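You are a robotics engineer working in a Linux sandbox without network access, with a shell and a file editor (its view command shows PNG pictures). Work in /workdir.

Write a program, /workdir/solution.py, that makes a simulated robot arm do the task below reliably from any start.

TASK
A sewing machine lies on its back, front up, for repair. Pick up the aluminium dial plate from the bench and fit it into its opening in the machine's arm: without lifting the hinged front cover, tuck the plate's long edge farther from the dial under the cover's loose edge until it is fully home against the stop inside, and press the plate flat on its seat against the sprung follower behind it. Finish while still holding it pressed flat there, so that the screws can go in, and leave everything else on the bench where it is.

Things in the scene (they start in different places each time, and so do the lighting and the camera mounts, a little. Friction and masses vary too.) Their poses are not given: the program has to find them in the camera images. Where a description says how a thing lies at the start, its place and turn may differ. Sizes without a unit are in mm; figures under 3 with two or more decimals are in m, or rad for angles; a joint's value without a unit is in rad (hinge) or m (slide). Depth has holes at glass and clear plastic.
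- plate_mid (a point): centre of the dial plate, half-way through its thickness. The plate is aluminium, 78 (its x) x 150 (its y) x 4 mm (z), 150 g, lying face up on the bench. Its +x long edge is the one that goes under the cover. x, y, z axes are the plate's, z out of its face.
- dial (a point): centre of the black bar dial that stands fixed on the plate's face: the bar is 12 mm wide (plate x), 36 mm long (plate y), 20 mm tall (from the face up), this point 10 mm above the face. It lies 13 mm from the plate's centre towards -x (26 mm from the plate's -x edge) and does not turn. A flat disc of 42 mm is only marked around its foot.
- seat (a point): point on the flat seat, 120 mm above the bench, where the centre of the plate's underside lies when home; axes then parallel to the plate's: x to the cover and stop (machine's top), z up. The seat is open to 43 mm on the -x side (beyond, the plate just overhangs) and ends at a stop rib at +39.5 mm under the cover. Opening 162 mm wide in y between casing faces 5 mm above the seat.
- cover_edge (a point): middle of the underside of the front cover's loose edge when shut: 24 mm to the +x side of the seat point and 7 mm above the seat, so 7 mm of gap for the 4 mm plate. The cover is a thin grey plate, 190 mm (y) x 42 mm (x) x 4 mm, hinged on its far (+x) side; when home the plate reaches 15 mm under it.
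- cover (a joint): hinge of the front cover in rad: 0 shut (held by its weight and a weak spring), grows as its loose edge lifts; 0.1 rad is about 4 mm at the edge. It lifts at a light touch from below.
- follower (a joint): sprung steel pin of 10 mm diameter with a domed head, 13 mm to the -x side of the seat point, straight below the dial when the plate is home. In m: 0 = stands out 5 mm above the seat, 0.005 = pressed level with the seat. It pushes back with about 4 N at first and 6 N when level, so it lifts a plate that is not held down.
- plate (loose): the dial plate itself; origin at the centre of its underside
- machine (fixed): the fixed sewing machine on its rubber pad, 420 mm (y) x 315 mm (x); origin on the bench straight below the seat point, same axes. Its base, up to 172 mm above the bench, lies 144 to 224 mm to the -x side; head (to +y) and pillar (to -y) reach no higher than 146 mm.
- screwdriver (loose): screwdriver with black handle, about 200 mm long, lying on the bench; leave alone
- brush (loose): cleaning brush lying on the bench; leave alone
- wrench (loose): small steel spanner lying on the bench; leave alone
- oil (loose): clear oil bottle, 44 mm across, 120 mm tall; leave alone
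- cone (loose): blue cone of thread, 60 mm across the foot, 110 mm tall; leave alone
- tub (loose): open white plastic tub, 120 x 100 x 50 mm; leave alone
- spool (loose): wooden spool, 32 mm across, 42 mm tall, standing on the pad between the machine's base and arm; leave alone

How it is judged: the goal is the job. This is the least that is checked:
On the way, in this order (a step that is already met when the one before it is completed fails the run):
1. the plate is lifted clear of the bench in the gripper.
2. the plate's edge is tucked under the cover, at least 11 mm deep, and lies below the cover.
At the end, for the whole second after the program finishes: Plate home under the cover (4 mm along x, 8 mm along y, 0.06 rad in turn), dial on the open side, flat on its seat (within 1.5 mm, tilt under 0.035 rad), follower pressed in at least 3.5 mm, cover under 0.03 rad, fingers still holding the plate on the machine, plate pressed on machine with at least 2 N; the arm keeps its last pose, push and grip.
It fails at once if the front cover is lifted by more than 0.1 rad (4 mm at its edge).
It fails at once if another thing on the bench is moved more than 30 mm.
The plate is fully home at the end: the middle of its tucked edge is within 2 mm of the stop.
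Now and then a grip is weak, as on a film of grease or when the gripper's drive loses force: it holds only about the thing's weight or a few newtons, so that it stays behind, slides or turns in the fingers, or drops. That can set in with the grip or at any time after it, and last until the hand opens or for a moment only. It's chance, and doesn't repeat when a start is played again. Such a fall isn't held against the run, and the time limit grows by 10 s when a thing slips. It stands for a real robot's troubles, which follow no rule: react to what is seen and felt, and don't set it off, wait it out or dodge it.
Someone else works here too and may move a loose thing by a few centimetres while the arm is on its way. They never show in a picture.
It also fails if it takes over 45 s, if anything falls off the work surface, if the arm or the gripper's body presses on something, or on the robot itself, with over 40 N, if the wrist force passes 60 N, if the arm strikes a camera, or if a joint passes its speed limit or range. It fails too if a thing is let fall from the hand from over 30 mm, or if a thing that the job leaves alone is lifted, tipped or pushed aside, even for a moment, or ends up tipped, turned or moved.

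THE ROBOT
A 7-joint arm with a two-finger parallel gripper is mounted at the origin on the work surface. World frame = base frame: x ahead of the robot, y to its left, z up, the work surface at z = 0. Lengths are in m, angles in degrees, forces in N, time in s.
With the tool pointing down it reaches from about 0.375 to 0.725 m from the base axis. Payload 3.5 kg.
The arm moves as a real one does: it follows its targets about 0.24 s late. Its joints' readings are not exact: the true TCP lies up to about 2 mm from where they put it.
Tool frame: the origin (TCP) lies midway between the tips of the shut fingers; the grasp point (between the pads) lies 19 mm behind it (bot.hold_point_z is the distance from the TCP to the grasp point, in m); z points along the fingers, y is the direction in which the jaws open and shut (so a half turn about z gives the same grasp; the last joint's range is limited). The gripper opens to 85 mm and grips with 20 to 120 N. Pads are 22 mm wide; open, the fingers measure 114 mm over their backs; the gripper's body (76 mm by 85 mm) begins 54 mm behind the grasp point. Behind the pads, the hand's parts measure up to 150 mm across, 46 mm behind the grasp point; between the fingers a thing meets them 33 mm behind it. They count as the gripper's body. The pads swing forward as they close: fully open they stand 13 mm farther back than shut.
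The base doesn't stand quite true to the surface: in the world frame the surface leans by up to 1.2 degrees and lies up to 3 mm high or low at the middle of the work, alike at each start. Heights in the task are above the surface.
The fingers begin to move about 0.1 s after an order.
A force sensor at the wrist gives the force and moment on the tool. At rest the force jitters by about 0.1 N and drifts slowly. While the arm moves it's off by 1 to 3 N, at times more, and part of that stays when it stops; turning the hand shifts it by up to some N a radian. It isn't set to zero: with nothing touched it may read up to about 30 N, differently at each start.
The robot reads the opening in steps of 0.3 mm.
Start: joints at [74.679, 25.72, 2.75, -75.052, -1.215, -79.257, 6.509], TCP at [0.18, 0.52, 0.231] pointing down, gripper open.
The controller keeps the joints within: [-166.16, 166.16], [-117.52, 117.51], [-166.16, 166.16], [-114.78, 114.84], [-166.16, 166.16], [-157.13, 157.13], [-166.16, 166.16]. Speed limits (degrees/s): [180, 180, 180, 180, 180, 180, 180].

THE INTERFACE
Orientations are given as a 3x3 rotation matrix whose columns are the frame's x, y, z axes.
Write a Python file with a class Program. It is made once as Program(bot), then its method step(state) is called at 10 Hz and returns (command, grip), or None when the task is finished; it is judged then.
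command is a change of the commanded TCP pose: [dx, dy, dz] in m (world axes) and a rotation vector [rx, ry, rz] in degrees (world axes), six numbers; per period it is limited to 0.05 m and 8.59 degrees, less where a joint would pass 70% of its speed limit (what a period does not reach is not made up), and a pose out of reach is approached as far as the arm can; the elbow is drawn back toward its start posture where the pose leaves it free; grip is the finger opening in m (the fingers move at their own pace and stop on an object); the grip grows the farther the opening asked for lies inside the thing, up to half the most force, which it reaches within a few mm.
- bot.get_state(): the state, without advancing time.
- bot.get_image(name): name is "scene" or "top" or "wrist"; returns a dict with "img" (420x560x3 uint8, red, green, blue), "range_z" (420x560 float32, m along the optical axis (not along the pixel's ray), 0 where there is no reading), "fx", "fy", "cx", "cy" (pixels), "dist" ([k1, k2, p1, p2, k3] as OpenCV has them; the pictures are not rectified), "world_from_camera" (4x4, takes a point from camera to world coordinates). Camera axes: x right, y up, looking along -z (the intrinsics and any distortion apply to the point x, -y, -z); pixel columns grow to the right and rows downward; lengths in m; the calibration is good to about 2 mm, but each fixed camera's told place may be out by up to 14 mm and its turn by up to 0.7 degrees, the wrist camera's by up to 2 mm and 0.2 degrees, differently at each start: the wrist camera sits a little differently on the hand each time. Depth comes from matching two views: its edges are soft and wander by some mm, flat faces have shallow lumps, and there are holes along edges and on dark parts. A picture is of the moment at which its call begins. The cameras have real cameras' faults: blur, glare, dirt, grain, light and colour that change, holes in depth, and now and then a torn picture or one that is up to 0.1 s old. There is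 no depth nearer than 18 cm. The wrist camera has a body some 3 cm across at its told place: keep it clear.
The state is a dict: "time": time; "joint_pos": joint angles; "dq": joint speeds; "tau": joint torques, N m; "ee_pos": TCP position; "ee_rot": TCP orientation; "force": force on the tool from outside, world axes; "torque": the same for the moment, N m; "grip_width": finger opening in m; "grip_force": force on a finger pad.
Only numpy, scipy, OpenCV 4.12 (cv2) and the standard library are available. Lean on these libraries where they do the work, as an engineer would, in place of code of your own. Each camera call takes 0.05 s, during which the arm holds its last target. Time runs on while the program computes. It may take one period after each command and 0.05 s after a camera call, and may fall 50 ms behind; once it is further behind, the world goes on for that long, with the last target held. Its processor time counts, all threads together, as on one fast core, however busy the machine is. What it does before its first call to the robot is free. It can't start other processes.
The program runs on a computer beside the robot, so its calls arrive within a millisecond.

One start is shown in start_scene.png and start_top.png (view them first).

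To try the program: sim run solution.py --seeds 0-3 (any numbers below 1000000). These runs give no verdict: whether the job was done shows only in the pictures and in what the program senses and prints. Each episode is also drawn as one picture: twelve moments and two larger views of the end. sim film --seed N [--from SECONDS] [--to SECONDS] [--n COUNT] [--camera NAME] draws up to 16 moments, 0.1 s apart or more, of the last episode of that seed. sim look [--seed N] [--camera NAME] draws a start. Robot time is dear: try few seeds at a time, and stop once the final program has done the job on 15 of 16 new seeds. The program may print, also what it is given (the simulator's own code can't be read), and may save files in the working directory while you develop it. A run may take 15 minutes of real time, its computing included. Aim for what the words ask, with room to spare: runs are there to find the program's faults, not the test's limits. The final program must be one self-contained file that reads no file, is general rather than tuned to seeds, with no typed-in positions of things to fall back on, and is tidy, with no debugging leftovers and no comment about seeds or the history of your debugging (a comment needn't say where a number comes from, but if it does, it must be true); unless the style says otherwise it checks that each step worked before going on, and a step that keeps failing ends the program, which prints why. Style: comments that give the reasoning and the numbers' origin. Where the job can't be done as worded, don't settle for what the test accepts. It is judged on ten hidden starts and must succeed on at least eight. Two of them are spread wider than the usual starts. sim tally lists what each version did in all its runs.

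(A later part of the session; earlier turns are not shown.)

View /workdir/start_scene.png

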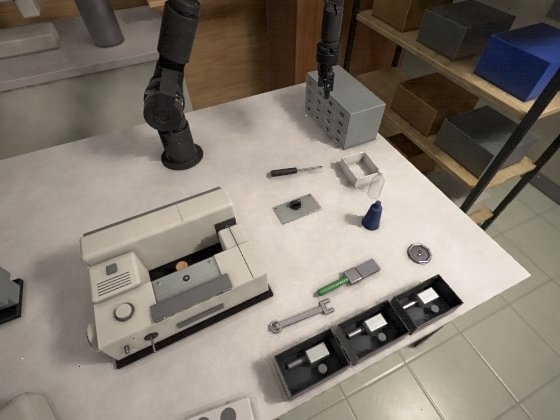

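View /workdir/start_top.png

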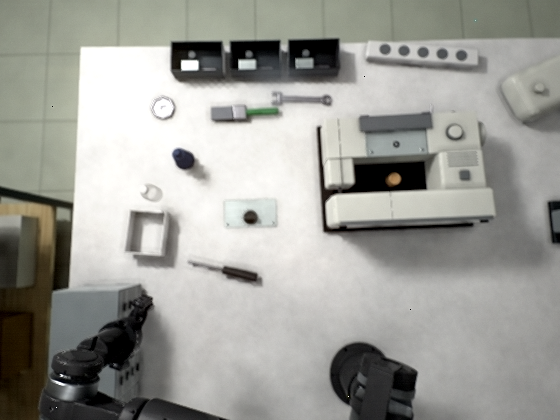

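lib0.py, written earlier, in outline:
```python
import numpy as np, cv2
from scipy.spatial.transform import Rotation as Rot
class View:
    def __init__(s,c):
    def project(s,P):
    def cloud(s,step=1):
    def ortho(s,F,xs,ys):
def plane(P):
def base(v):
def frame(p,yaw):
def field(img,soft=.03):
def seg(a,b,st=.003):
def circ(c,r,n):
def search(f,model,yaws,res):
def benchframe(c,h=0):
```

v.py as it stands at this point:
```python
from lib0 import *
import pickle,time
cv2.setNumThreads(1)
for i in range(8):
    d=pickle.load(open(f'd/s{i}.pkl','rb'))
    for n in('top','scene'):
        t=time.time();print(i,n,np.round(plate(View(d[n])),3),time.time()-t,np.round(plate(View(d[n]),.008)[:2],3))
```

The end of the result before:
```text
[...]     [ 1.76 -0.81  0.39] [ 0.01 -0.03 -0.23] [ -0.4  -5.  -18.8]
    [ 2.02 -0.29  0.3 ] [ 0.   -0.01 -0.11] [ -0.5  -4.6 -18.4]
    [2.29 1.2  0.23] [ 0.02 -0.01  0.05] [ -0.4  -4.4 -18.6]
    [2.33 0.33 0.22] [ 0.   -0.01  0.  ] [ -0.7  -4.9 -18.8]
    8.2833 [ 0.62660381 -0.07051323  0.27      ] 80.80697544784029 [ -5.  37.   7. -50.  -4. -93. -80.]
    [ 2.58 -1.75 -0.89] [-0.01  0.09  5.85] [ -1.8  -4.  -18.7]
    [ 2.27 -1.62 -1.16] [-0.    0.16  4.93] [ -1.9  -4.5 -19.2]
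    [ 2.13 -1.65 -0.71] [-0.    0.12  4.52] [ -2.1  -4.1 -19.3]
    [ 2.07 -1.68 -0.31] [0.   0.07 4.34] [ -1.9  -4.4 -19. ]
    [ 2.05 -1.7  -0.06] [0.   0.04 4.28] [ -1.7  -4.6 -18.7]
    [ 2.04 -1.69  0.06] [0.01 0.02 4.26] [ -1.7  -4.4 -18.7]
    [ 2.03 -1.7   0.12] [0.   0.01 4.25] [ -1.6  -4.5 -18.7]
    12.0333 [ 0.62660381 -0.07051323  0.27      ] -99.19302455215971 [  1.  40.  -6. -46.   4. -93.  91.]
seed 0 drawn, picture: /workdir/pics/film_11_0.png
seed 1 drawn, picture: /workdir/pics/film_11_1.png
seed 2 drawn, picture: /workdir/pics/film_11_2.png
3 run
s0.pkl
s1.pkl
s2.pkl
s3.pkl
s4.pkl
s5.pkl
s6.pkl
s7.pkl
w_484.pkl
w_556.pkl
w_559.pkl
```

```bash
cd /workdir; cat > v.py <<'E'
from lib0 import *
import pickle,glob
rows=[];r2=[]
for f in sorted(glob.glob('d/w_*')):
    L=pickle.load(open(f,'rb'))[0]
    rows.append(np.hstack([L[i][0]['img'][...,::-1] for i in(0,1,3)]))
    for c,st in L[:3]: print(plane(View(c).cloud(3)))
    v=View(L[4][0]);
    def hm(v,lo,hi):
        H=np.zeros((420,560));H[v.depth>0]=v.cloud()[:,2];return cv2.applyColorMap(((H-lo)/(hi-lo)*255).clip(0,255).astype(np.uint8),cv2.COLORMAP_TURBO)
    r2.append(np.hstack([v.img[...,::-1],hm(v,.105,.135),hm(View(L[1][0]),-.005,.025)]))
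cv2.imwrite('pics/a.png',np.vstack(rows));cv2.imwrite('pics/b.png',np.vstack(r2))
E
python3 v.py
```

View /workdir/pics/a.png

View /workdir/pics/b.png

```text
[-0.00572492  0.01418066  0.00140286]
[-0.00699985  0.01231697  0.00240361]
[-0.00586216  0.0149546   0.00133266]
[-0.00863529  0.01792215 -0.00073606]
[-9.80144390e-03  1.86637956e-02 -3.57391837e-05]
[-0.00869105  0.01832563 -0.00082381]
[-0.00448867  0.01591999 -0.00155782]
[-0.00495739  0.01489257 -0.00096885]
[-0.00393897  0.01536569 -0.00174294]
```

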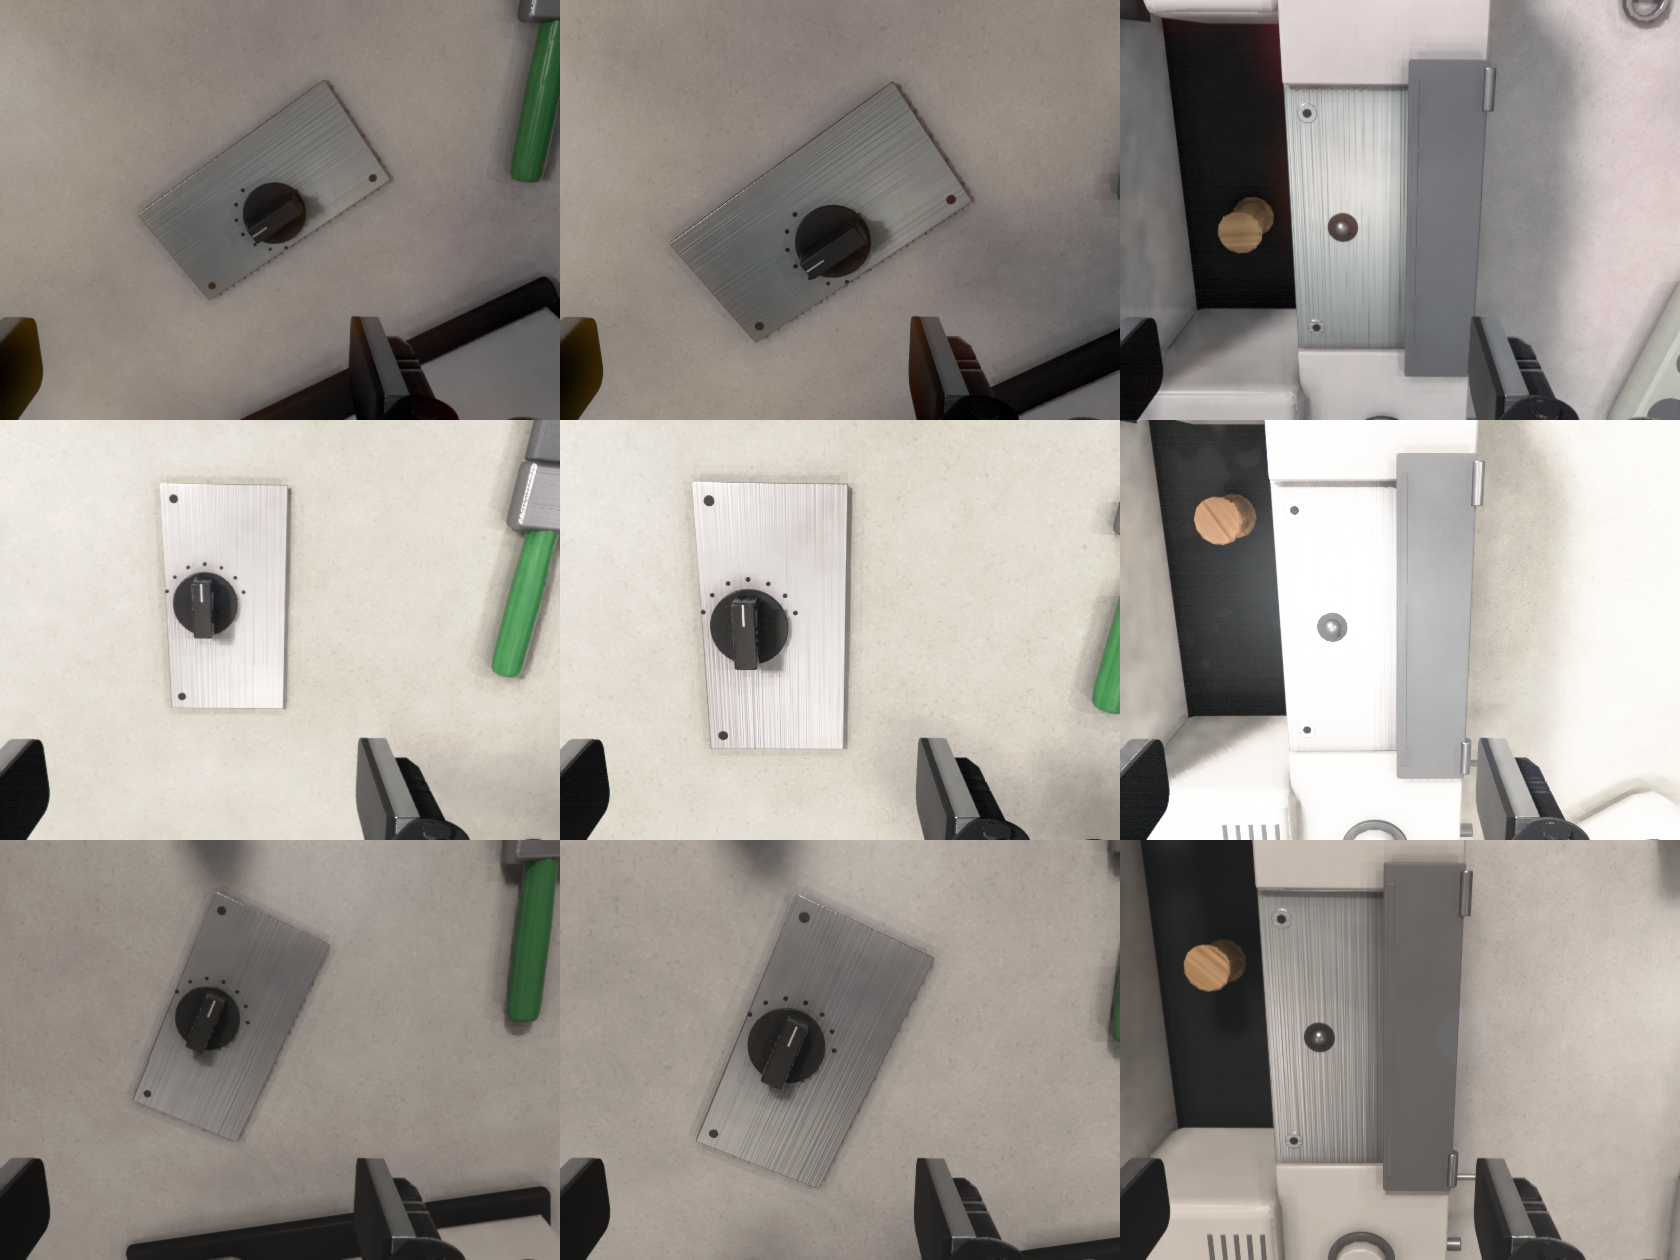

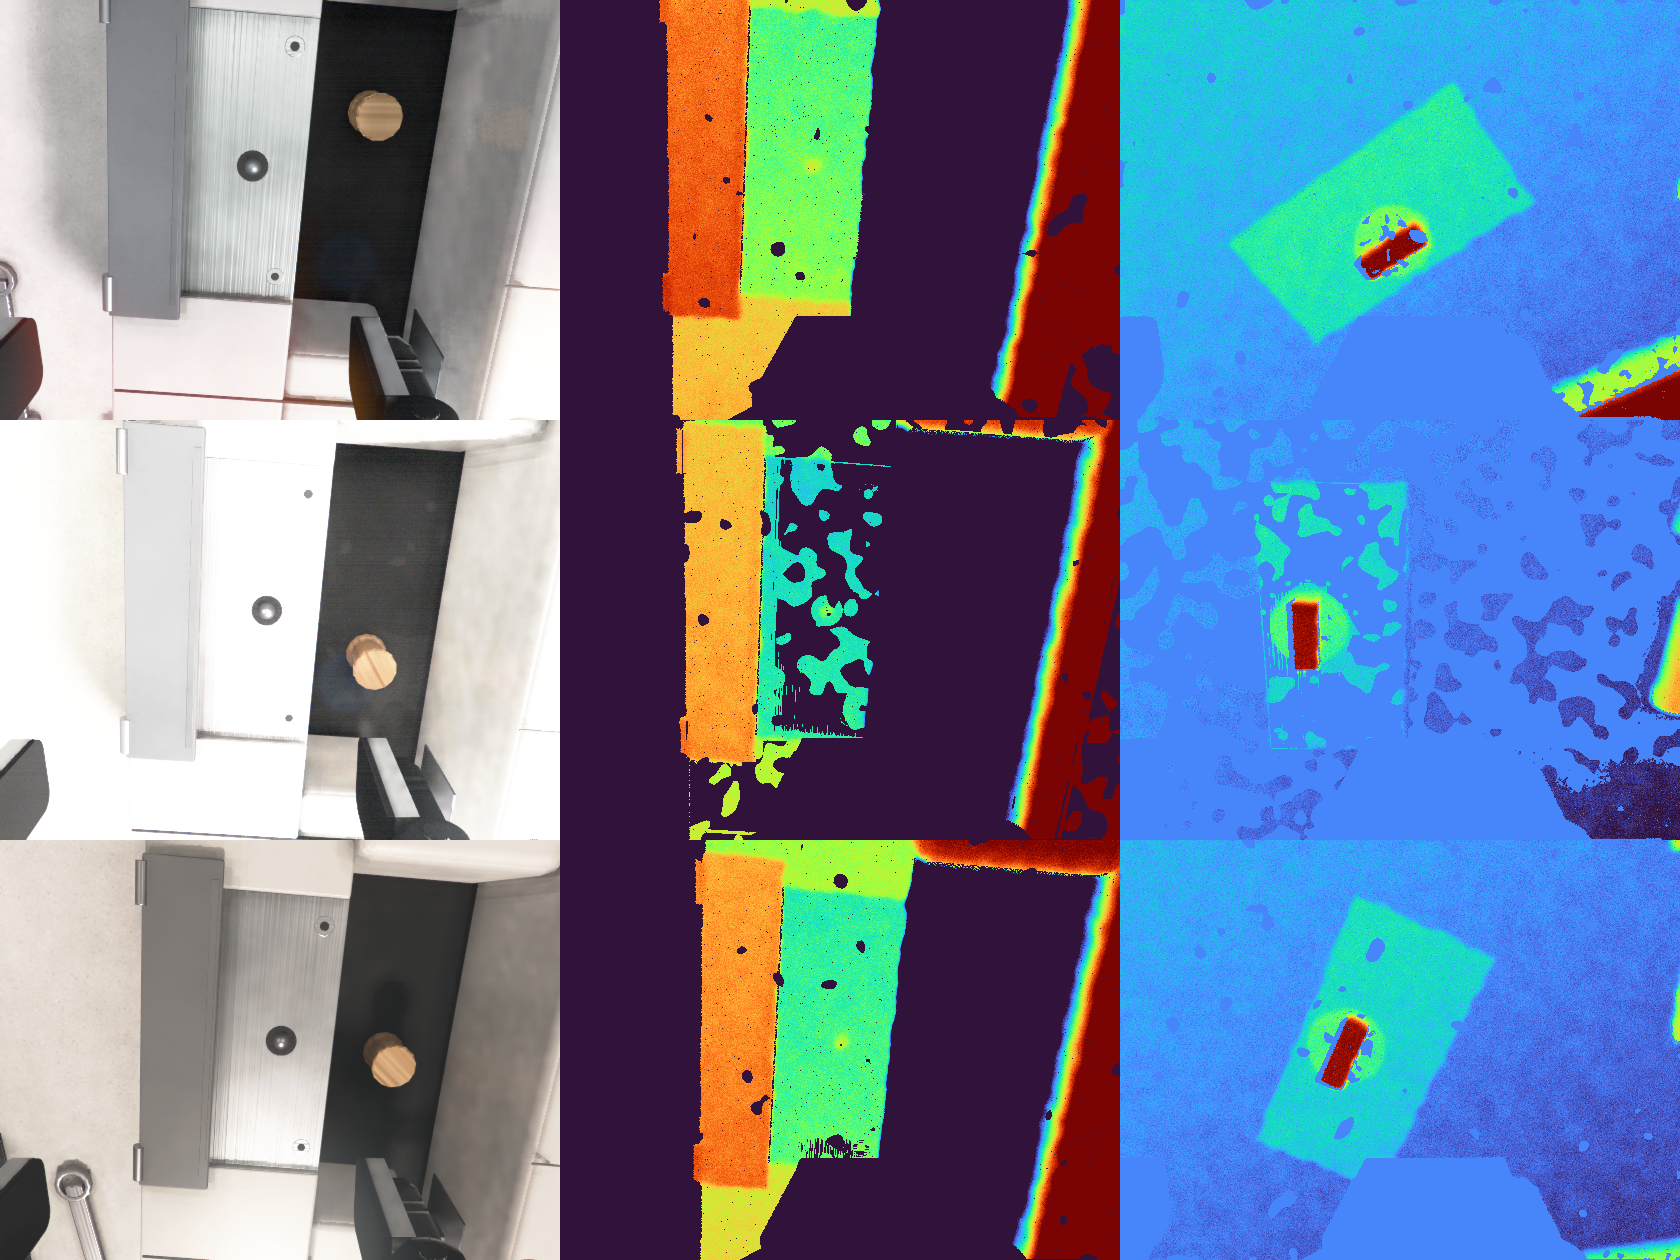

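```bash
cd /workdir; cat > p1.py <<'E'
"""Fit the dial plate into the sewing machine's arm.

The fixed cameras say roughly where things are; the wrist camera measures the seat, the plate and
the plate in the hand; the last millimetres are done by feel.

The plate is held by its dial, the jaws shutting across the bar's 12 mm. Its pitch, its turn and the
push towards the stop are then carried by the pads' faces and do not depend on friction.

Poses are 4x4 matrices, lengths m, angles rad. The plate's frame has its origin on the underside
below the dial, the seat's frame on the seat at the follower: the two coincide when the plate is home.
"""
from collections import namedtuple

import cv2
import numpy as np
from scipy.interpolate import BPoly
from scipy.optimize import least_squares
from scipy.spatial.transform import Rotation

cv2.setNumThreads(1)  # the time of all threads counts, so more of them gain nothing

# From the task's description; x values are its own plus the 13 mm from the centre to the dial.
THICKNESS = 0.004
LEAD_X, REAR_X, HALF_LENGTH = 0.052, -0.026, 0.075
BAR_WIDTH, DISC_RADIUS = 0.012, 0.021
SEAT_HEIGHT, SEAT_REAR_X, STOP_X, CASING_Z = 0.120, -0.030, 0.0525, 0.005
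COVER_X, HINGE_X, COVER_HALF, COVER_TOP = 0.037, 0.079, 0.095, 0.011
BASE_HEIGHT = 0.172
# Measured in camera pictures.
SEAT_FROM_BASE = (0.173, 0.015)  # from the centroid of the base's top face
HOLE_X, HOLE_Y, HOLE_RADIUS = -0.018, 0.066, 0.0027  # screw holes, alike in plate and seat
RING_RADIUS = 0.009  # dark ring around the follower
DISC_Z = 0.0055  # the disc shows a little proud of the face


# ---------------------------------------------------------------- geometry

def pose(xyz=(0, 0, 0), rotvec=(0, 0, 0)):
    T = np.eye(4)
    T[:3, :3] = Rotation.from_rotvec(rotvec).as_matrix()
    T[:3, 3] = xyz
    return T


def shift(x=0.0, y=0.0, z=0.0):
    return pose((x, y, z))


def turn(yaw):
    return pose(rotvec=(0, 0, yaw))


def apply(T, points):
    return np.asarray(points) @ T[:3, :3].T + T[:3, 3]


def relative(A, B):
    """Pose B as seen from frame A."""
    return np.linalg.solve(A, B)


def rotvec_of(T):
    return Rotation.from_matrix(T[:3, :3]).as_rotvec()


def yaw_of(T):
    return np.arctan2(T[1, 0], T[0, 0])


def bearing_of(T):
    return np.arctan2(T[1, 3], T[0, 3])


def wrap(angle):
    return (angle + np.pi) % (2 * np.pi) - np.pi


def differ(A, B, distance, angle):
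    D = relative(A, B)
    return np.linalg.norm(D[:3, 3]) > distance or np.linalg.norm(rotvec_of(D)) > angle


def fit_plane(points, frame, bands):
    """The frame, lifted and leant onto the points near its xy plane, taken in narrowing bands."""
    for band in bands:
        local = apply(np.linalg.inv(frame), points)
        local = local[abs(local[:, 2]) < band]
        if len(local) < 30:
            break
        a, b, c = np.linalg.lstsq(np.c_[local[:, :2], np.ones(len(local))], local[:, 2], rcond=None)[0]
        frame = frame @ pose((0, 0, c), (np.arctan(b), -np.arctan(a), 0))
    return frame


# ---------------------------------------------------------------- what the things look like

# edges: rows of (point, tangent). faces: points on level faces, where depth can be compared.
Model = namedtuple("Model", "edges faces")


def line(a, b):
    """Edge samples 2.5 mm apart, without the ends, where corners blur the direction."""
    along = np.subtract(b, a)
    length = np.linalg.norm(along)
    points = np.linspace(a, b, int(length / 0.0025))[1:-1]
    return np.c_[points, np.tile(along / length, (len(points), 1))]


def circle(x, y, z, radius, count):
    t = np.linspace(0, 2 * np.pi, count, endpoint=False)
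    return np.c_[x + radius * np.cos(t), y + radius * np.sin(t), z + 0 * t, -np.sin(t), np.cos(t), 0 * t]


def patch(x0, x1, y0, y1, z):
    x, y = np.mgrid[x0:x1:0.005, y0:y1:0.005]
    return np.c_[x.ravel(), y.ravel(), np.full(x.size, z)]


PLATE = Model(
    np.vstack([line((x, -HALF_LENGTH, THICKNESS), (x, HALF_LENGTH, THICKNESS)) for x in (REAR_X, LEAD_X)]
              + [line((REAR_X, y, THICKNESS), (LEAD_X, y, THICKNESS)) for y in (-HALF_LENGTH, HALF_LENGTH)]
              + [circle(HOLE_X, y, THICKNESS, HOLE_RADIUS, 16) for y in (-HOLE_Y, HOLE_Y)]
              + [circle(0, 0, DISC_Z, DISC_RADIUS, 60)]),
    np.vstack([patch(-0.019, 0.047, -0.068, -0.032, THICKNESS), patch(-0.019, 0.047, 0.033, 0.069, THICKNESS),
               patch(0.031, 0.047, -0.028, 0.030, THICKNESS)]))
SEAT = Model(
    np.vstack([line((COVER_X, -COVER_HALF, COVER_TOP), (COVER_X, COVER_HALF, COVER_TOP)),
               line((SEAT_REAR_X, -HALF_LENGTH, 0), (SEAT_REAR_X, HALF_LENGTH, 0))]
              + [line((COVER_X, y, COVER_TOP), (HINGE_X, y, COVER_TOP)) for y in (-COVER_HALF, COVER_HALF)]
              + [circle(HOLE_X, y, 0, HOLE_RADIUS, 16) for y in (-HOLE_Y, HOLE_Y)]
              + [circle(0, 0, 0, RING_RADIUS, 48)]),
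    np.vstack([patch(-0.022, 0.029, -0.070, -0.014, 0), patch(-0.022, 0.029, 0.015, 0.071, 0),
               patch(0.047, 0.070, -0.085, 0.086, COVER_TOP)]))


# ---------------------------------------------------------------- seeing

class View:
    """One picture with its calibration."""

    def __init__(self, shot):
        # In the logarithm an edge is as strong in dim light as in bright; the 15 calms dark grain.
        self.image = np.log(shot["img"].astype(np.float32) + 15)
        self.depth = shot["range_z"]
        self.camera = np.array(shot["world_from_camera"]) @ np.diag([1.0, -1, -1, 1])  # OpenCV's axes
        self.K = np.array([[shot["fx"], 0, shot["cx"]], [0, shot["fy"], shot["cy"]], [0, 0, 1]])
        self.dist = np.array(shot["dist"], float)
        self.usable = np.zeros(self.depth.shape, np.uint8)
        self.usable[6:-6, 6:-6] = 1

    def project(self, points):
        """Pixels of world points. Written out because the lens polynomial must be capped outside the
        picture, where it folds back; these lenses have radial terms only."""
        p = apply(np.linalg.inv(self.camera), points)
        xy = p[..., :2] / np.maximum(p[..., 2:], 0.01)
        r2 = np.minimum((xy ** 2).sum(-1, keepdims=True), 0.8)
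        xy = xy * (1 + r2 * (self.dist[0] + r2 * (self.dist[1] + r2 * self.dist[4])))
        return xy * self.K.diagonal()[:2] + self.K[:2, 2]

    def points_at(self, pixels):
        """World points at those of the pixels that have depth."""
        z = sample(self.depth, pixels[None], cv2.INTER_NEAREST)[0]
        rays = cv2.undistortPoints(pixels[:, None].astype(np.float32), self.K, self.dist)[:, 0]
        return apply(self.camera, np.c_[rays * z[:, None], z][z > 0])

    def cloud(self):
        rows, columns = np.mgrid[:self.depth.shape[0]:3, :self.depth.shape[1]:3]
        return self.points_at(np.c_[columns.ravel(), rows.ravel()])

    def hide_fingers(self, tool, opening):
        """Rule out the part of a wrist picture that the fingers cover, with a margin."""
        for side in (-1, 1):
            corners = [(x, side * (opening / 2 + y), z)
                       for z, half, back in ((0.002, 0.014, 0.018), (-0.05, 0.022, 0.045))
                       for x in (-half, half) for y in (-0.008, back)]
            cv2.fillConvexPoly(self.usable, cv2.convexHull(self.project(apply(tool, corners)).astype(np.int32)), 0)

    def gradients_on(self, frame, cells, size):
        """Colour gradients of the picture as laid on the frame's xy plane: a square grid that reaches
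        the given number of cells, of the given size, from the origin."""
        y, x = np.mgrid[-cells:cells + 1, -cells:cells + 1] * size
        pixels_per_cell = size * self.K[0, 0] / np.linalg.norm(frame[:3, 3] - self.camera[:3, 3])
        smooth = cv2.GaussianBlur(self.image, (0, 0), 0.4 * pixels_per_cell)  # against aliasing
        flat = sample(smooth, self.project(apply(frame, np.dstack([x, y, 0 * x]))), border=cv2.BORDER_REPLICATE)
        flat = cv2.GaussianBlur(flat, (0, 0), 0.8)
        return cv2.Sobel(flat, -1, 1, 0, scale=1 / 8), cv2.Sobel(flat, -1, 0, 1, scale=1 / 8)


def sample(image, pixels, how=cv2.INTER_LINEAR, border=cv2.BORDER_CONSTANT):
    return cv2.remap(image, pixels.astype(np.float32), None, how, borderMode=border)


def match(view, model, frame, reach, yaws, size):
    """Best (score, pose) of the model in the frame's plane, within reach of its origin.

    Only the edges' directions count, not their sign or strength: bare metal may show darker or
    brighter than its surroundings. Doubling the angle drops the sign."""
    radius = int(np.linalg.norm(model.edges[:, :2], axis=1).max() / size) + 2
    slack = int(round(reach / size))
    gx, gy = view.gradients_on(frame, radius + slack, size)
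    field = np.dstack([(gx * gx - gy * gy).mean(2), (2 * gx * gy).mean(2)])
    field /= (gx * gx + gy * gy).mean(2)[..., None] + 0.01 ** 2  # under 1 % a cell is taken as grain
    best = (-np.inf, frame)
    for yaw in yaws:
        R = turn(yaw)
        cell = np.rint(apply(R, model.edges[:, :3]) / size).astype(int) + radius
        tx, ty, _ = apply(R, model.edges[:, 3:]).T
        template = np.zeros((2 * radius + 1, 2 * radius + 1, 2), np.float32)
        np.add.at(template, (cell[:, 1], cell[:, 0]), np.c_[ty * ty - tx * tx, -2 * tx * ty] / len(cell))
        _, score, _, (i, j) = cv2.minMaxLoc(cv2.matchTemplate(field, template, cv2.TM_CCORR))
        if score > best[0]:
            best = (score, frame @ shift((i - slack) * size, (j - slack) * size) @ R)
    return best


def find_edges(view, edges, T, span):
    """For the edge samples in sight, the strongest step within span pixels across the edge.
    Returns the model points, the pixels found and the normals in the picture."""
    edges = edges[sample(view.usable, view.project(apply(T, edges[:, :3]))[None], cv2.INTER_NEAREST)[0] > 0]
    if len(edges) < 30:
        return None
    at = view.project(apply(T, edges[:, :3]))
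    tangent = view.project(apply(T, edges[:, :3] + 1e-4 * edges[:, 3:])) - at
    tangent /= np.linalg.norm(tangent, axis=1, keepdims=True)
    normal = tangent[:, ::-1] * (1, -1)
    offsets = np.arange(-span - 1, span + 1.1, 0.25)
    across = at[:, None] + offsets[:, None] * normal[:, None]
    profile = sum(sample(view.image, across + k * tangent[:, None], border=cv2.BORDER_REPLICATE) for k in (-1, 0, 1))
    offsets = offsets[4:-4]
    strength = np.linalg.norm(profile[:, 8:] - profile[:, :-8], axis=2) * np.exp(-0.5 * (offsets / span) ** 2)
    return edges[:, :3], at + offsets[strength.argmax(1), None] * normal, normal


def refine(view, model, guess, freedom, spans=(8, 5, 4)):
    """Fit the model to edges and depth. freedom is how far each of the six coordinates is expected
    to lie from the guess. Returns (share of the edge samples that agree, pose)."""
    x = np.zeros(6)
    for span in spans:
        T = guess @ pose(x[:3], x[3:])
        found = find_edges(view, model.edges, T, span)
        if found is None:
            return 0.0, guess
        points, pixels, normals = found
        face_pixels = view.project(apply(T, model.faces))
        has_depth = sample(view.depth, face_pixels[None], cv2.INTER_NEAREST)[0] > 0
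        surface, heights = view.points_at(face_pixels), model.faces[has_depth, 2]

        def residuals(x):
            # Weighed alike: one pixel on an edge and 1 mm of depth.
            T = guess @ pose(x[:3], x[3:])
            return np.r_[((view.project(apply(T, points)) - pixels) * normals).sum(1),
                         ((surface - T[:3, 3]) @ T[:3, 2] - heights) / 0.001,
                         np.tile(x / freedom / 10, 100)]  # in small shares, so the loss does not discount it

        fit = least_squares(residuals, x, loss="cauchy", f_scale=span / 4, x_scale=freedom, max_nfev=8)
        x = fit.x
    return np.mean(abs(fit.fun[:len(points)]) < 1.5), guess @ pose(x[:3], x[3:])


def rough_seat(view, bench):
    """The seat's pose from the machine's base, the only 80 x 390 mm face at its height; or None."""
    points = apply(np.linalg.inv(bench), view.cloud())
    points = points[abs(points[:, 2] - BASE_HEIGHT) < 0.014, :2].astype(np.float32)
    if not len(points):
        return None
    cells = ((points - points.min(0)) / 0.012).astype(int)
    grid = np.zeros(cells.max(0) + 1, np.uint8)
    grid[tuple(cells.T)] = 1
    labels = cv2.connectedComponents(grid)[1][tuple(cells.T)]
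    for label in np.unique(labels):
        face = points[labels == label]
        width, length = sorted(cv2.minAreaRect(face)[1])
        if 0.055 < width < 0.115 and 0.33 < length < 0.44:
            centre, axes = cv2.PCACompute(face, None)
            across = np.arctan2(axes[1, 1], axes[1, 0])
            options = [bench @ shift(*centre[0]) @ turn(yaw) @ shift(*SEAT_FROM_BASE, SEAT_HEIGHT)
                       for yaw in (across, across + np.pi)]
            cloud = view.cloud()  # the arm lies on that side of the base which has something at the seat
            return max(options, key=lambda T: np.sum(np.linalg.norm(cloud - T[:3, 3], axis=1) < 0.05))
    return None


def plate_candidates(view, frame, reach, size, count):
    """(score, pose), best first, of plate-like things lying on the frame's plane: dark discs of the
    dial's size, each tried with the plate's outline at all turns."""
    cells = int(reach / size)
    gradient = np.dstack([g.mean(2) for g in view.gradients_on(frame @ shift(z=THICKNESS), cells, size)])
    gradient /= np.linalg.norm(gradient, axis=2, keepdims=True) + 0.04
    radius = int(DISC_RADIUS / size) + 2
    y, x = np.mgrid[-radius:radius + 1, -radius:radius + 1] * size
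    ring = np.exp(-((np.hypot(x, y) - DISC_RADIUS) / size) ** 2)
    outward = (np.dstack([x * ring, y * ring]) / DISC_RADIUS / ring.sum()).astype(np.float32)
    discs = cv2.matchTemplate(gradient, outward, cv2.TM_CCORR)
    found = []
    for _ in range(count):
        _, disc_score, _, peak = cv2.minMaxLoc(discs)
        cv2.circle(discs, peak, radius, -1, -1)
        centre = frame @ shift(*(np.array(peak) + radius - cells) * size, THICKNESS)
        score, T = match(view, PLATE, centre, 2 * size, np.radians(np.arange(0, 360, 5)), size)
        found.append((max(score, 0) * disc_score, T @ shift(z=-THICKNESS)))
    return sorted(found, key=lambda c: -c[0])


LOOSE = np.array([0.01, 0.01, 0.01, 0.1, 0.1, 0.1])


def measure_seat(view, rough):
    """(agreement, pose) of the seat in a wrist picture. 40 mm covers the fixed camera's error."""
    _, guess = match(view, SEAT, rough @ shift(z=CASING_Z), 0.04, np.radians(np.arange(-6, 7, 1.5)), 0.002)
    return refine(view, SEAT, guess @ shift(z=-CASING_Z), LOOSE, (12, 8, 5, 4))


def measure_plate(view, frame):
    """(agreement, pose) of the plate in a wrist picture, near the frame's origin. Its own plane is
    taken from depth, since after a fall it may lie aslant or on top of something."""
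    _, guess = plate_candidates(view, frame, 0.16, 0.003, 2)[0]
    face = view.points_at(view.project(apply(guess, PLATE.faces * (0.8, 0.8, 1))))
    if len(face) < 30:
        return 0.0, guess
    plane = guess.copy()
    plane[:3, 3] = np.median(face, axis=0)
    plane = fit_plane(face, plane, (0.03, 0.01, 0.004, 0.002))
    eye, disc = apply(np.linalg.inv(plane), [view.camera[:3, 3], apply(guess, (0, 0, THICKNESS))])
    foot = eye + (disc - eye) * eye[2] / (eye[2] - disc[2])
    score, guess = plate_candidates(view, plane @ shift(*foot[:2], -THICKNESS), 0.05, 0.0025, 1)[0]
    agreement, T = refine(view, PLATE, guess, LOOSE)
    print('  cand', round(score, 2), round(agreement, 2))  #DBG
    return (agreement if score > 0.2 else 0.0), T
E
cat > v.py <<'E'
from p1 import *
import pickle,glob,time
np.set_printoptions(precision=4,suppress=True,linewidth=150)
def sh(T): return np.r_[T[:3,3]*1000,np.degrees(T[:2,2]),np.degrees(yaw_of(T))].round(2)
for i in range(8):
    d=pickle.load(open(f'd/s{i}.pkl','rb'))
    for n in('top','scene'):
        t=time.time();v=View(d[n]);b=fit_plane(v.cloud(),np.eye(4),(.04,.015,.008,.004));s=rough_seat(v,b)
        C=plate_candidates(v,b@shift(.5,.1),.5,.003,5)
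        print(i,n,None if s is None else sh(s),np.round([c[0] for c in C],2),sh(C[0][1])[[0,1,5]],round(time.time()-t,2))
ims=[]
for f in sorted(glob.glob('d/w_*')):
    L,(x,y,_),(seat,my)=pickle.load(open(f,'rb'));row=[]
    b=fit_plane(View(L[0][0]).cloud(),np.eye(4),(.03,.01,.003,.002))
    for k,(c,st) in enumerate(L):
        t=time.time();v=View(c);T=np.eye(4);T[:3,:3]=st['ee_rot'];T[:3,3]=st['ee_pos'];v.hide_fingers(T,.085)
        q,P=measure_plate(v,b@shift(x,y)) if k<3 else measure_seat(v,shift(*seat[:3])@turn(my))
        print(k,round(q,2),sh(P),round(time.time()-t,2))
        if k in(1,3,4):
            yy,xx=np.mgrid[-.1:.1:.00025,-.04:.09:.00025];M=PLATE if k<3 else SEAT
            o=sample(c['img'],v.project(apply(P,np.dstack([xx,yy,0*xx+(.004 if k<3 else 0)]))))
            for s in(-1,1):
                m=np.hypot(xx-HOLE_X,yy-s*HOLE_Y)<.005;g=o.mean(2);m&=g<(np.percentile(g[m],5)+np.percentile(g[m],80))/2;print('    hole',np.array([xx[m].mean(),yy[m].mean(),np.sqrt(m.sum()/np.pi)*.00025])*1000)
            im=c['img'][...,::-1].copy()
            for p in np.rint(v.project(apply(P,M.edges[:,:3]))).astype(int): cv2.circle(im,tuple(p),0,(0,0,255))
            im[v.usable==0,1]//=2
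            row.append(im)
    ims.append(np.hstack(row))
cv2.imwrite('pics/a.png',np.vstack(ims))
E
OMP_NUM_THREADS=1 python3 v.py
```

View /workdir/pics/a.png

```text
0 top [ 579.67 -217.18  115.51    0.4    -0.64  -11.43] [0.46 0.26 0.22 0.22 0.21] [541.99 319.01 -20.  ] 0.27
0 scene [ 577.34 -222.17  126.43    0.66   -1.01  -11.62] [0.6  0.24 0.18 0.18 0.14] [526.99 319.   -19.99] 0.27
1 top [597.9  -55.6  104.66   0.45  -1.15  10.21] [0.72 0.22 0.19 0.19 0.16] [487.99 259.01 105.  ] 0.28
1 scene [  -7.64 1342.7   136.58    0.11   -0.89  103.7 ] [0.7  0.33 0.19 0.17 0.15] [505.99 237.99 105.  ] 0.28
2 top [614.18 -66.3  123.88  -0.02  -0.66  -9.05] [0.7  0.25 0.21 0.19 0.18] [550.99 306.99 -45.  ] 0.3
2 scene [606.41 -68.16 109.1    0.19  -1.19  -9.55] [0.67 0.31 0.29 0.21 0.19] [532.98 315.97 -44.99] 0.3
3 top [627.58 -52.9  123.8    0.35  -0.1    2.41] [0.59 0.25 0.23 0.17 0.15] [487.99 388.   -55.  ] 0.28
3 scene [637.48 -59.7  110.62   0.1   -0.33   2.04] [0.63 0.34 0.29 0.21 0.17] [485.   397.01 -55.  ] 0.28
4 top [ 599.31 -110.5   102.73    0.46   -0.58   -9.88] [0.57 0.35 0.19 0.19 0.16] [ 496.99  280.02 -155.  ] 0.27
4 scene [ 609.88 -123.9   119.98    0.58   -0.57   -9.88] [0.53 0.2  0.18 0.17 0.14] [ 490.99  280.01 -155.  ] 0.28
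5 top [626.88 -81.52 113.05   0.28  -0.56  -5.45] [0.62 0.23 0.2  0.18 0.18] [373.99 250.    60.  ] 0.27
5 scene [ 643.43 -101.34  120.34    0.5    -0.25   -4.66] [0.58 0.3  0.22 0.2  0.19] [376.99 241.    60.  ] 0.27
6 top [545.86 -53.72 124.6    0.16  -0.03  -2.45] [0.55 0.22 0.16 0.15 0.15] [431. 247.  80.] 0.27
6 scene [558.   -58.39 112.59  -0.06  -0.62  -2.72] [0.64 0.17 0.16 0.16 0.14] [428.   253.01  80.  ] 0.27
7 top [613.73  11.19 117.17  -0.25  -0.49  -5.42] [0.58 0.22 0.22 0.19 0.18] [469.97 411.99  90.  ] 0.27
7 scene [ -66.18 1357.78  143.1     0.6    -0.74  103.23] [0.62 0.39 0.22 0.19 0.14] [467.   426.99  90.  ] 0.27
  cand 0.65 0.97
0 0.97 [497.56 240.     1.47   0.22  -0.86 107.  ] 0.18
  cand 0.65 0.97
1 0.97 [497.77 239.36   1.05   0.25  -0.99 106.67] 0.17
    hole [-18.2271 -65.8438   2.635 ]
    hole [-17.7143  65.688    2.7168]
  cand 0.64 0.97
2 0.97 [497.37 240.19   1.48   0.3   -0.78 106.86] 0.18
3 0.95 [607.85 -75.25 117.96   0.42  -0.82  10.02] 0.04
    hole [-17.783  -65.882    2.4552]
    hole [-17.8785  65.8533   2.3937]
4 0.92 [608.22 -73.52 118.16   0.35  -0.72  10.12] 0.04
    hole [-17.8783 -65.5825   2.4673]
    hole [-17.7952  65.9505   2.4143]
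  cand 0.71 0.98
0 0.98 [533.41 317.87  -0.51   0.02  -0.98 -19.63] 0.18
  cand 0.68 0.99
1 0.99 [533.64 317.48  -0.38  -0.24  -1.15 -19.71] 0.18
    hole [-18.4786 -66.8088   2.849 ]
    hole [-18.0301  66.3368   2.665 ]
  cand 0.72 0.98
2 0.98 [533.23 318.03  -0.45  -0.1   -1.   -19.58] 0.18
3 1.0 [ 578.78 -219.48  115.19    0.87   -0.9   -11.25] 0.05
    hole [-18.1107 -66.3434   2.3978]
    hole [-17.9663  66.1021   2.3047]
4 0.93 [ 576.59 -216.2   115.04    0.35   -0.75  -11.27] 0.05
    hole [-17.6643 -66.0558   2.2346]
    hole [-17.6691  66.5231   2.176 ]
  cand 0.64 0.89
0 0.89 [539.44 306.24   0.32   0.16  -0.98 -43.24] 0.19
  cand 0.63 0.88
1 0.88 [555.97 296.67   0.07   0.04  -1.02 -43.2 ] 0.19
    hole [-18.3468 -66.1455   2.6538]
    hole [-17.7956  65.83     2.7423]
  cand 0.66 0.91
2 0.91 [556.   297.21   0.29   0.3   -1.11 -43.04] 0.18
3 0.86 [606.84 -69.08 116.74   0.58  -0.9   -9.71] 0.04
    hole [-17.9397 -65.9625   2.4714]
    hole [-18.0296  65.8566   2.356 ]
4 0.91 [603.89 -65.71 116.73   0.5   -0.87  -9.48] 0.04
    hole [-18.1254 -65.7761   2.4714]
    hole [-17.7284  66.0782   2.3517]
```

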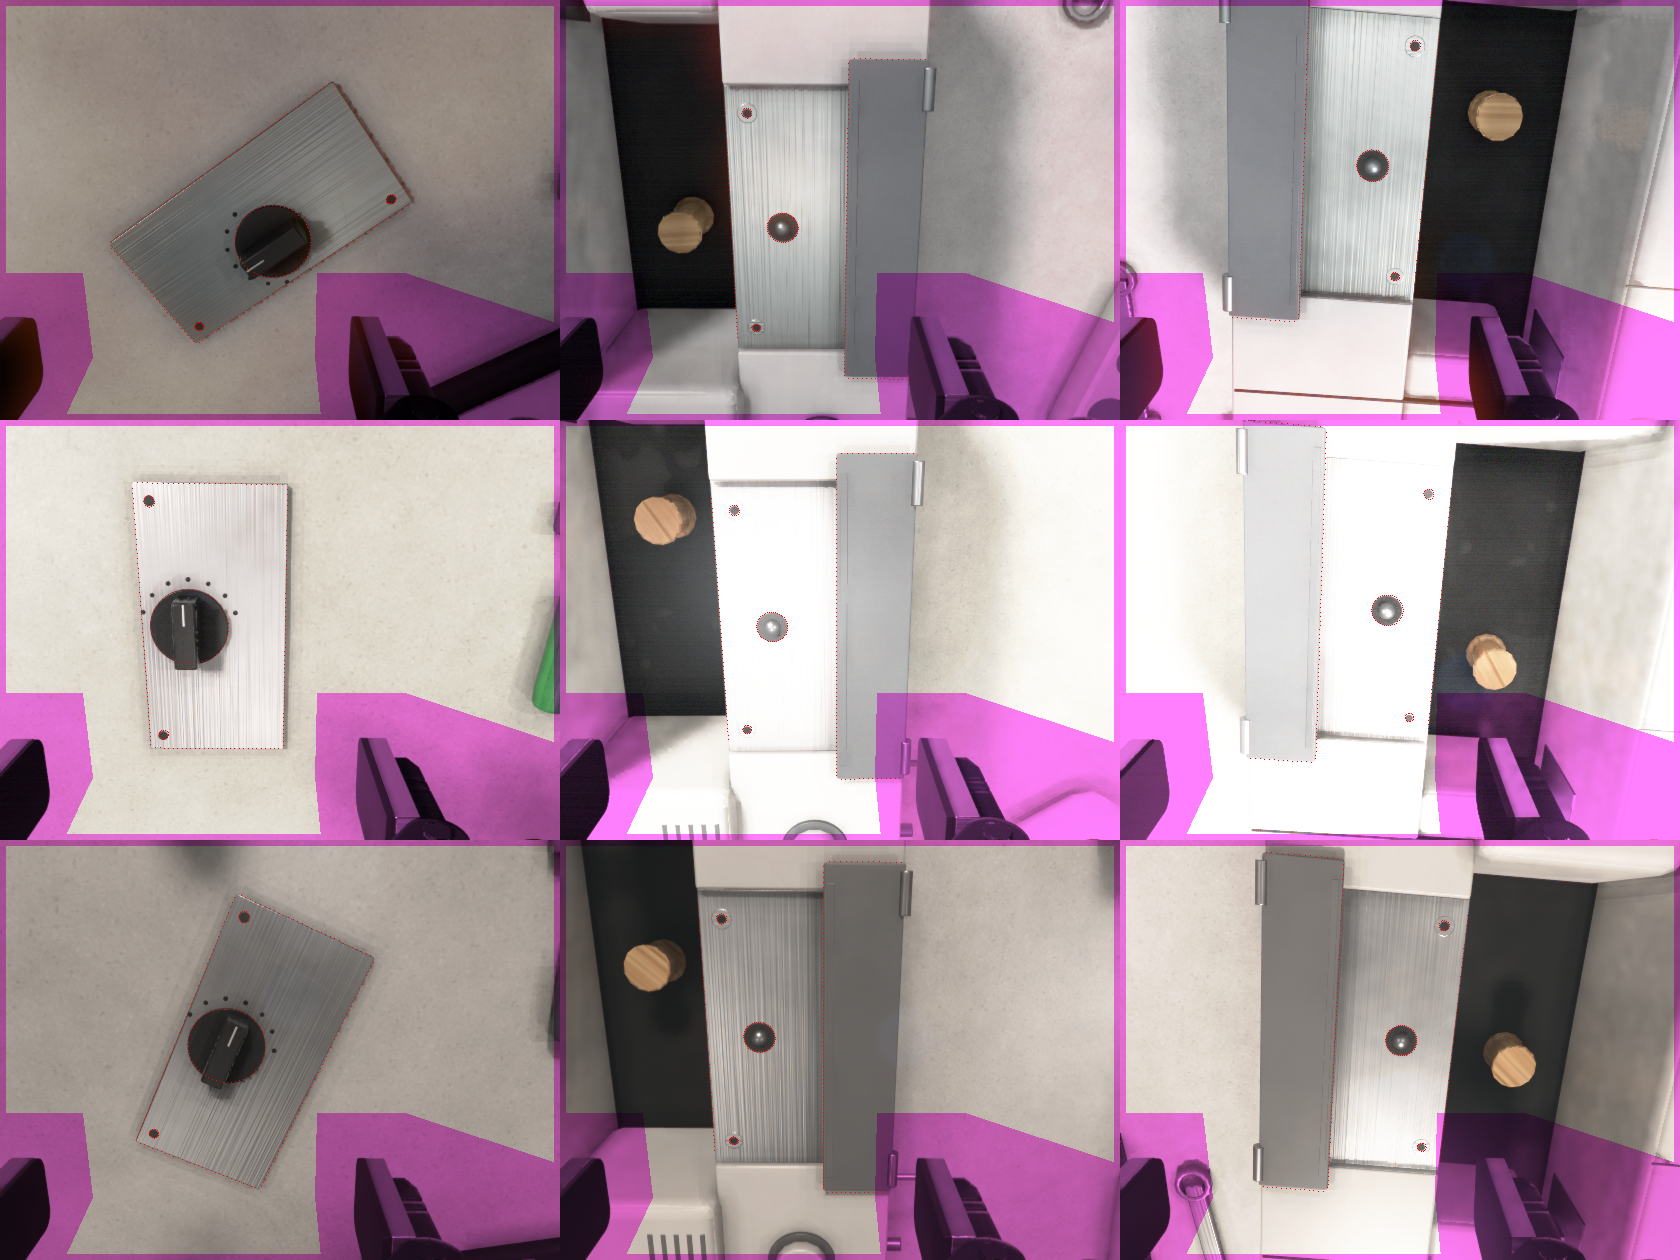

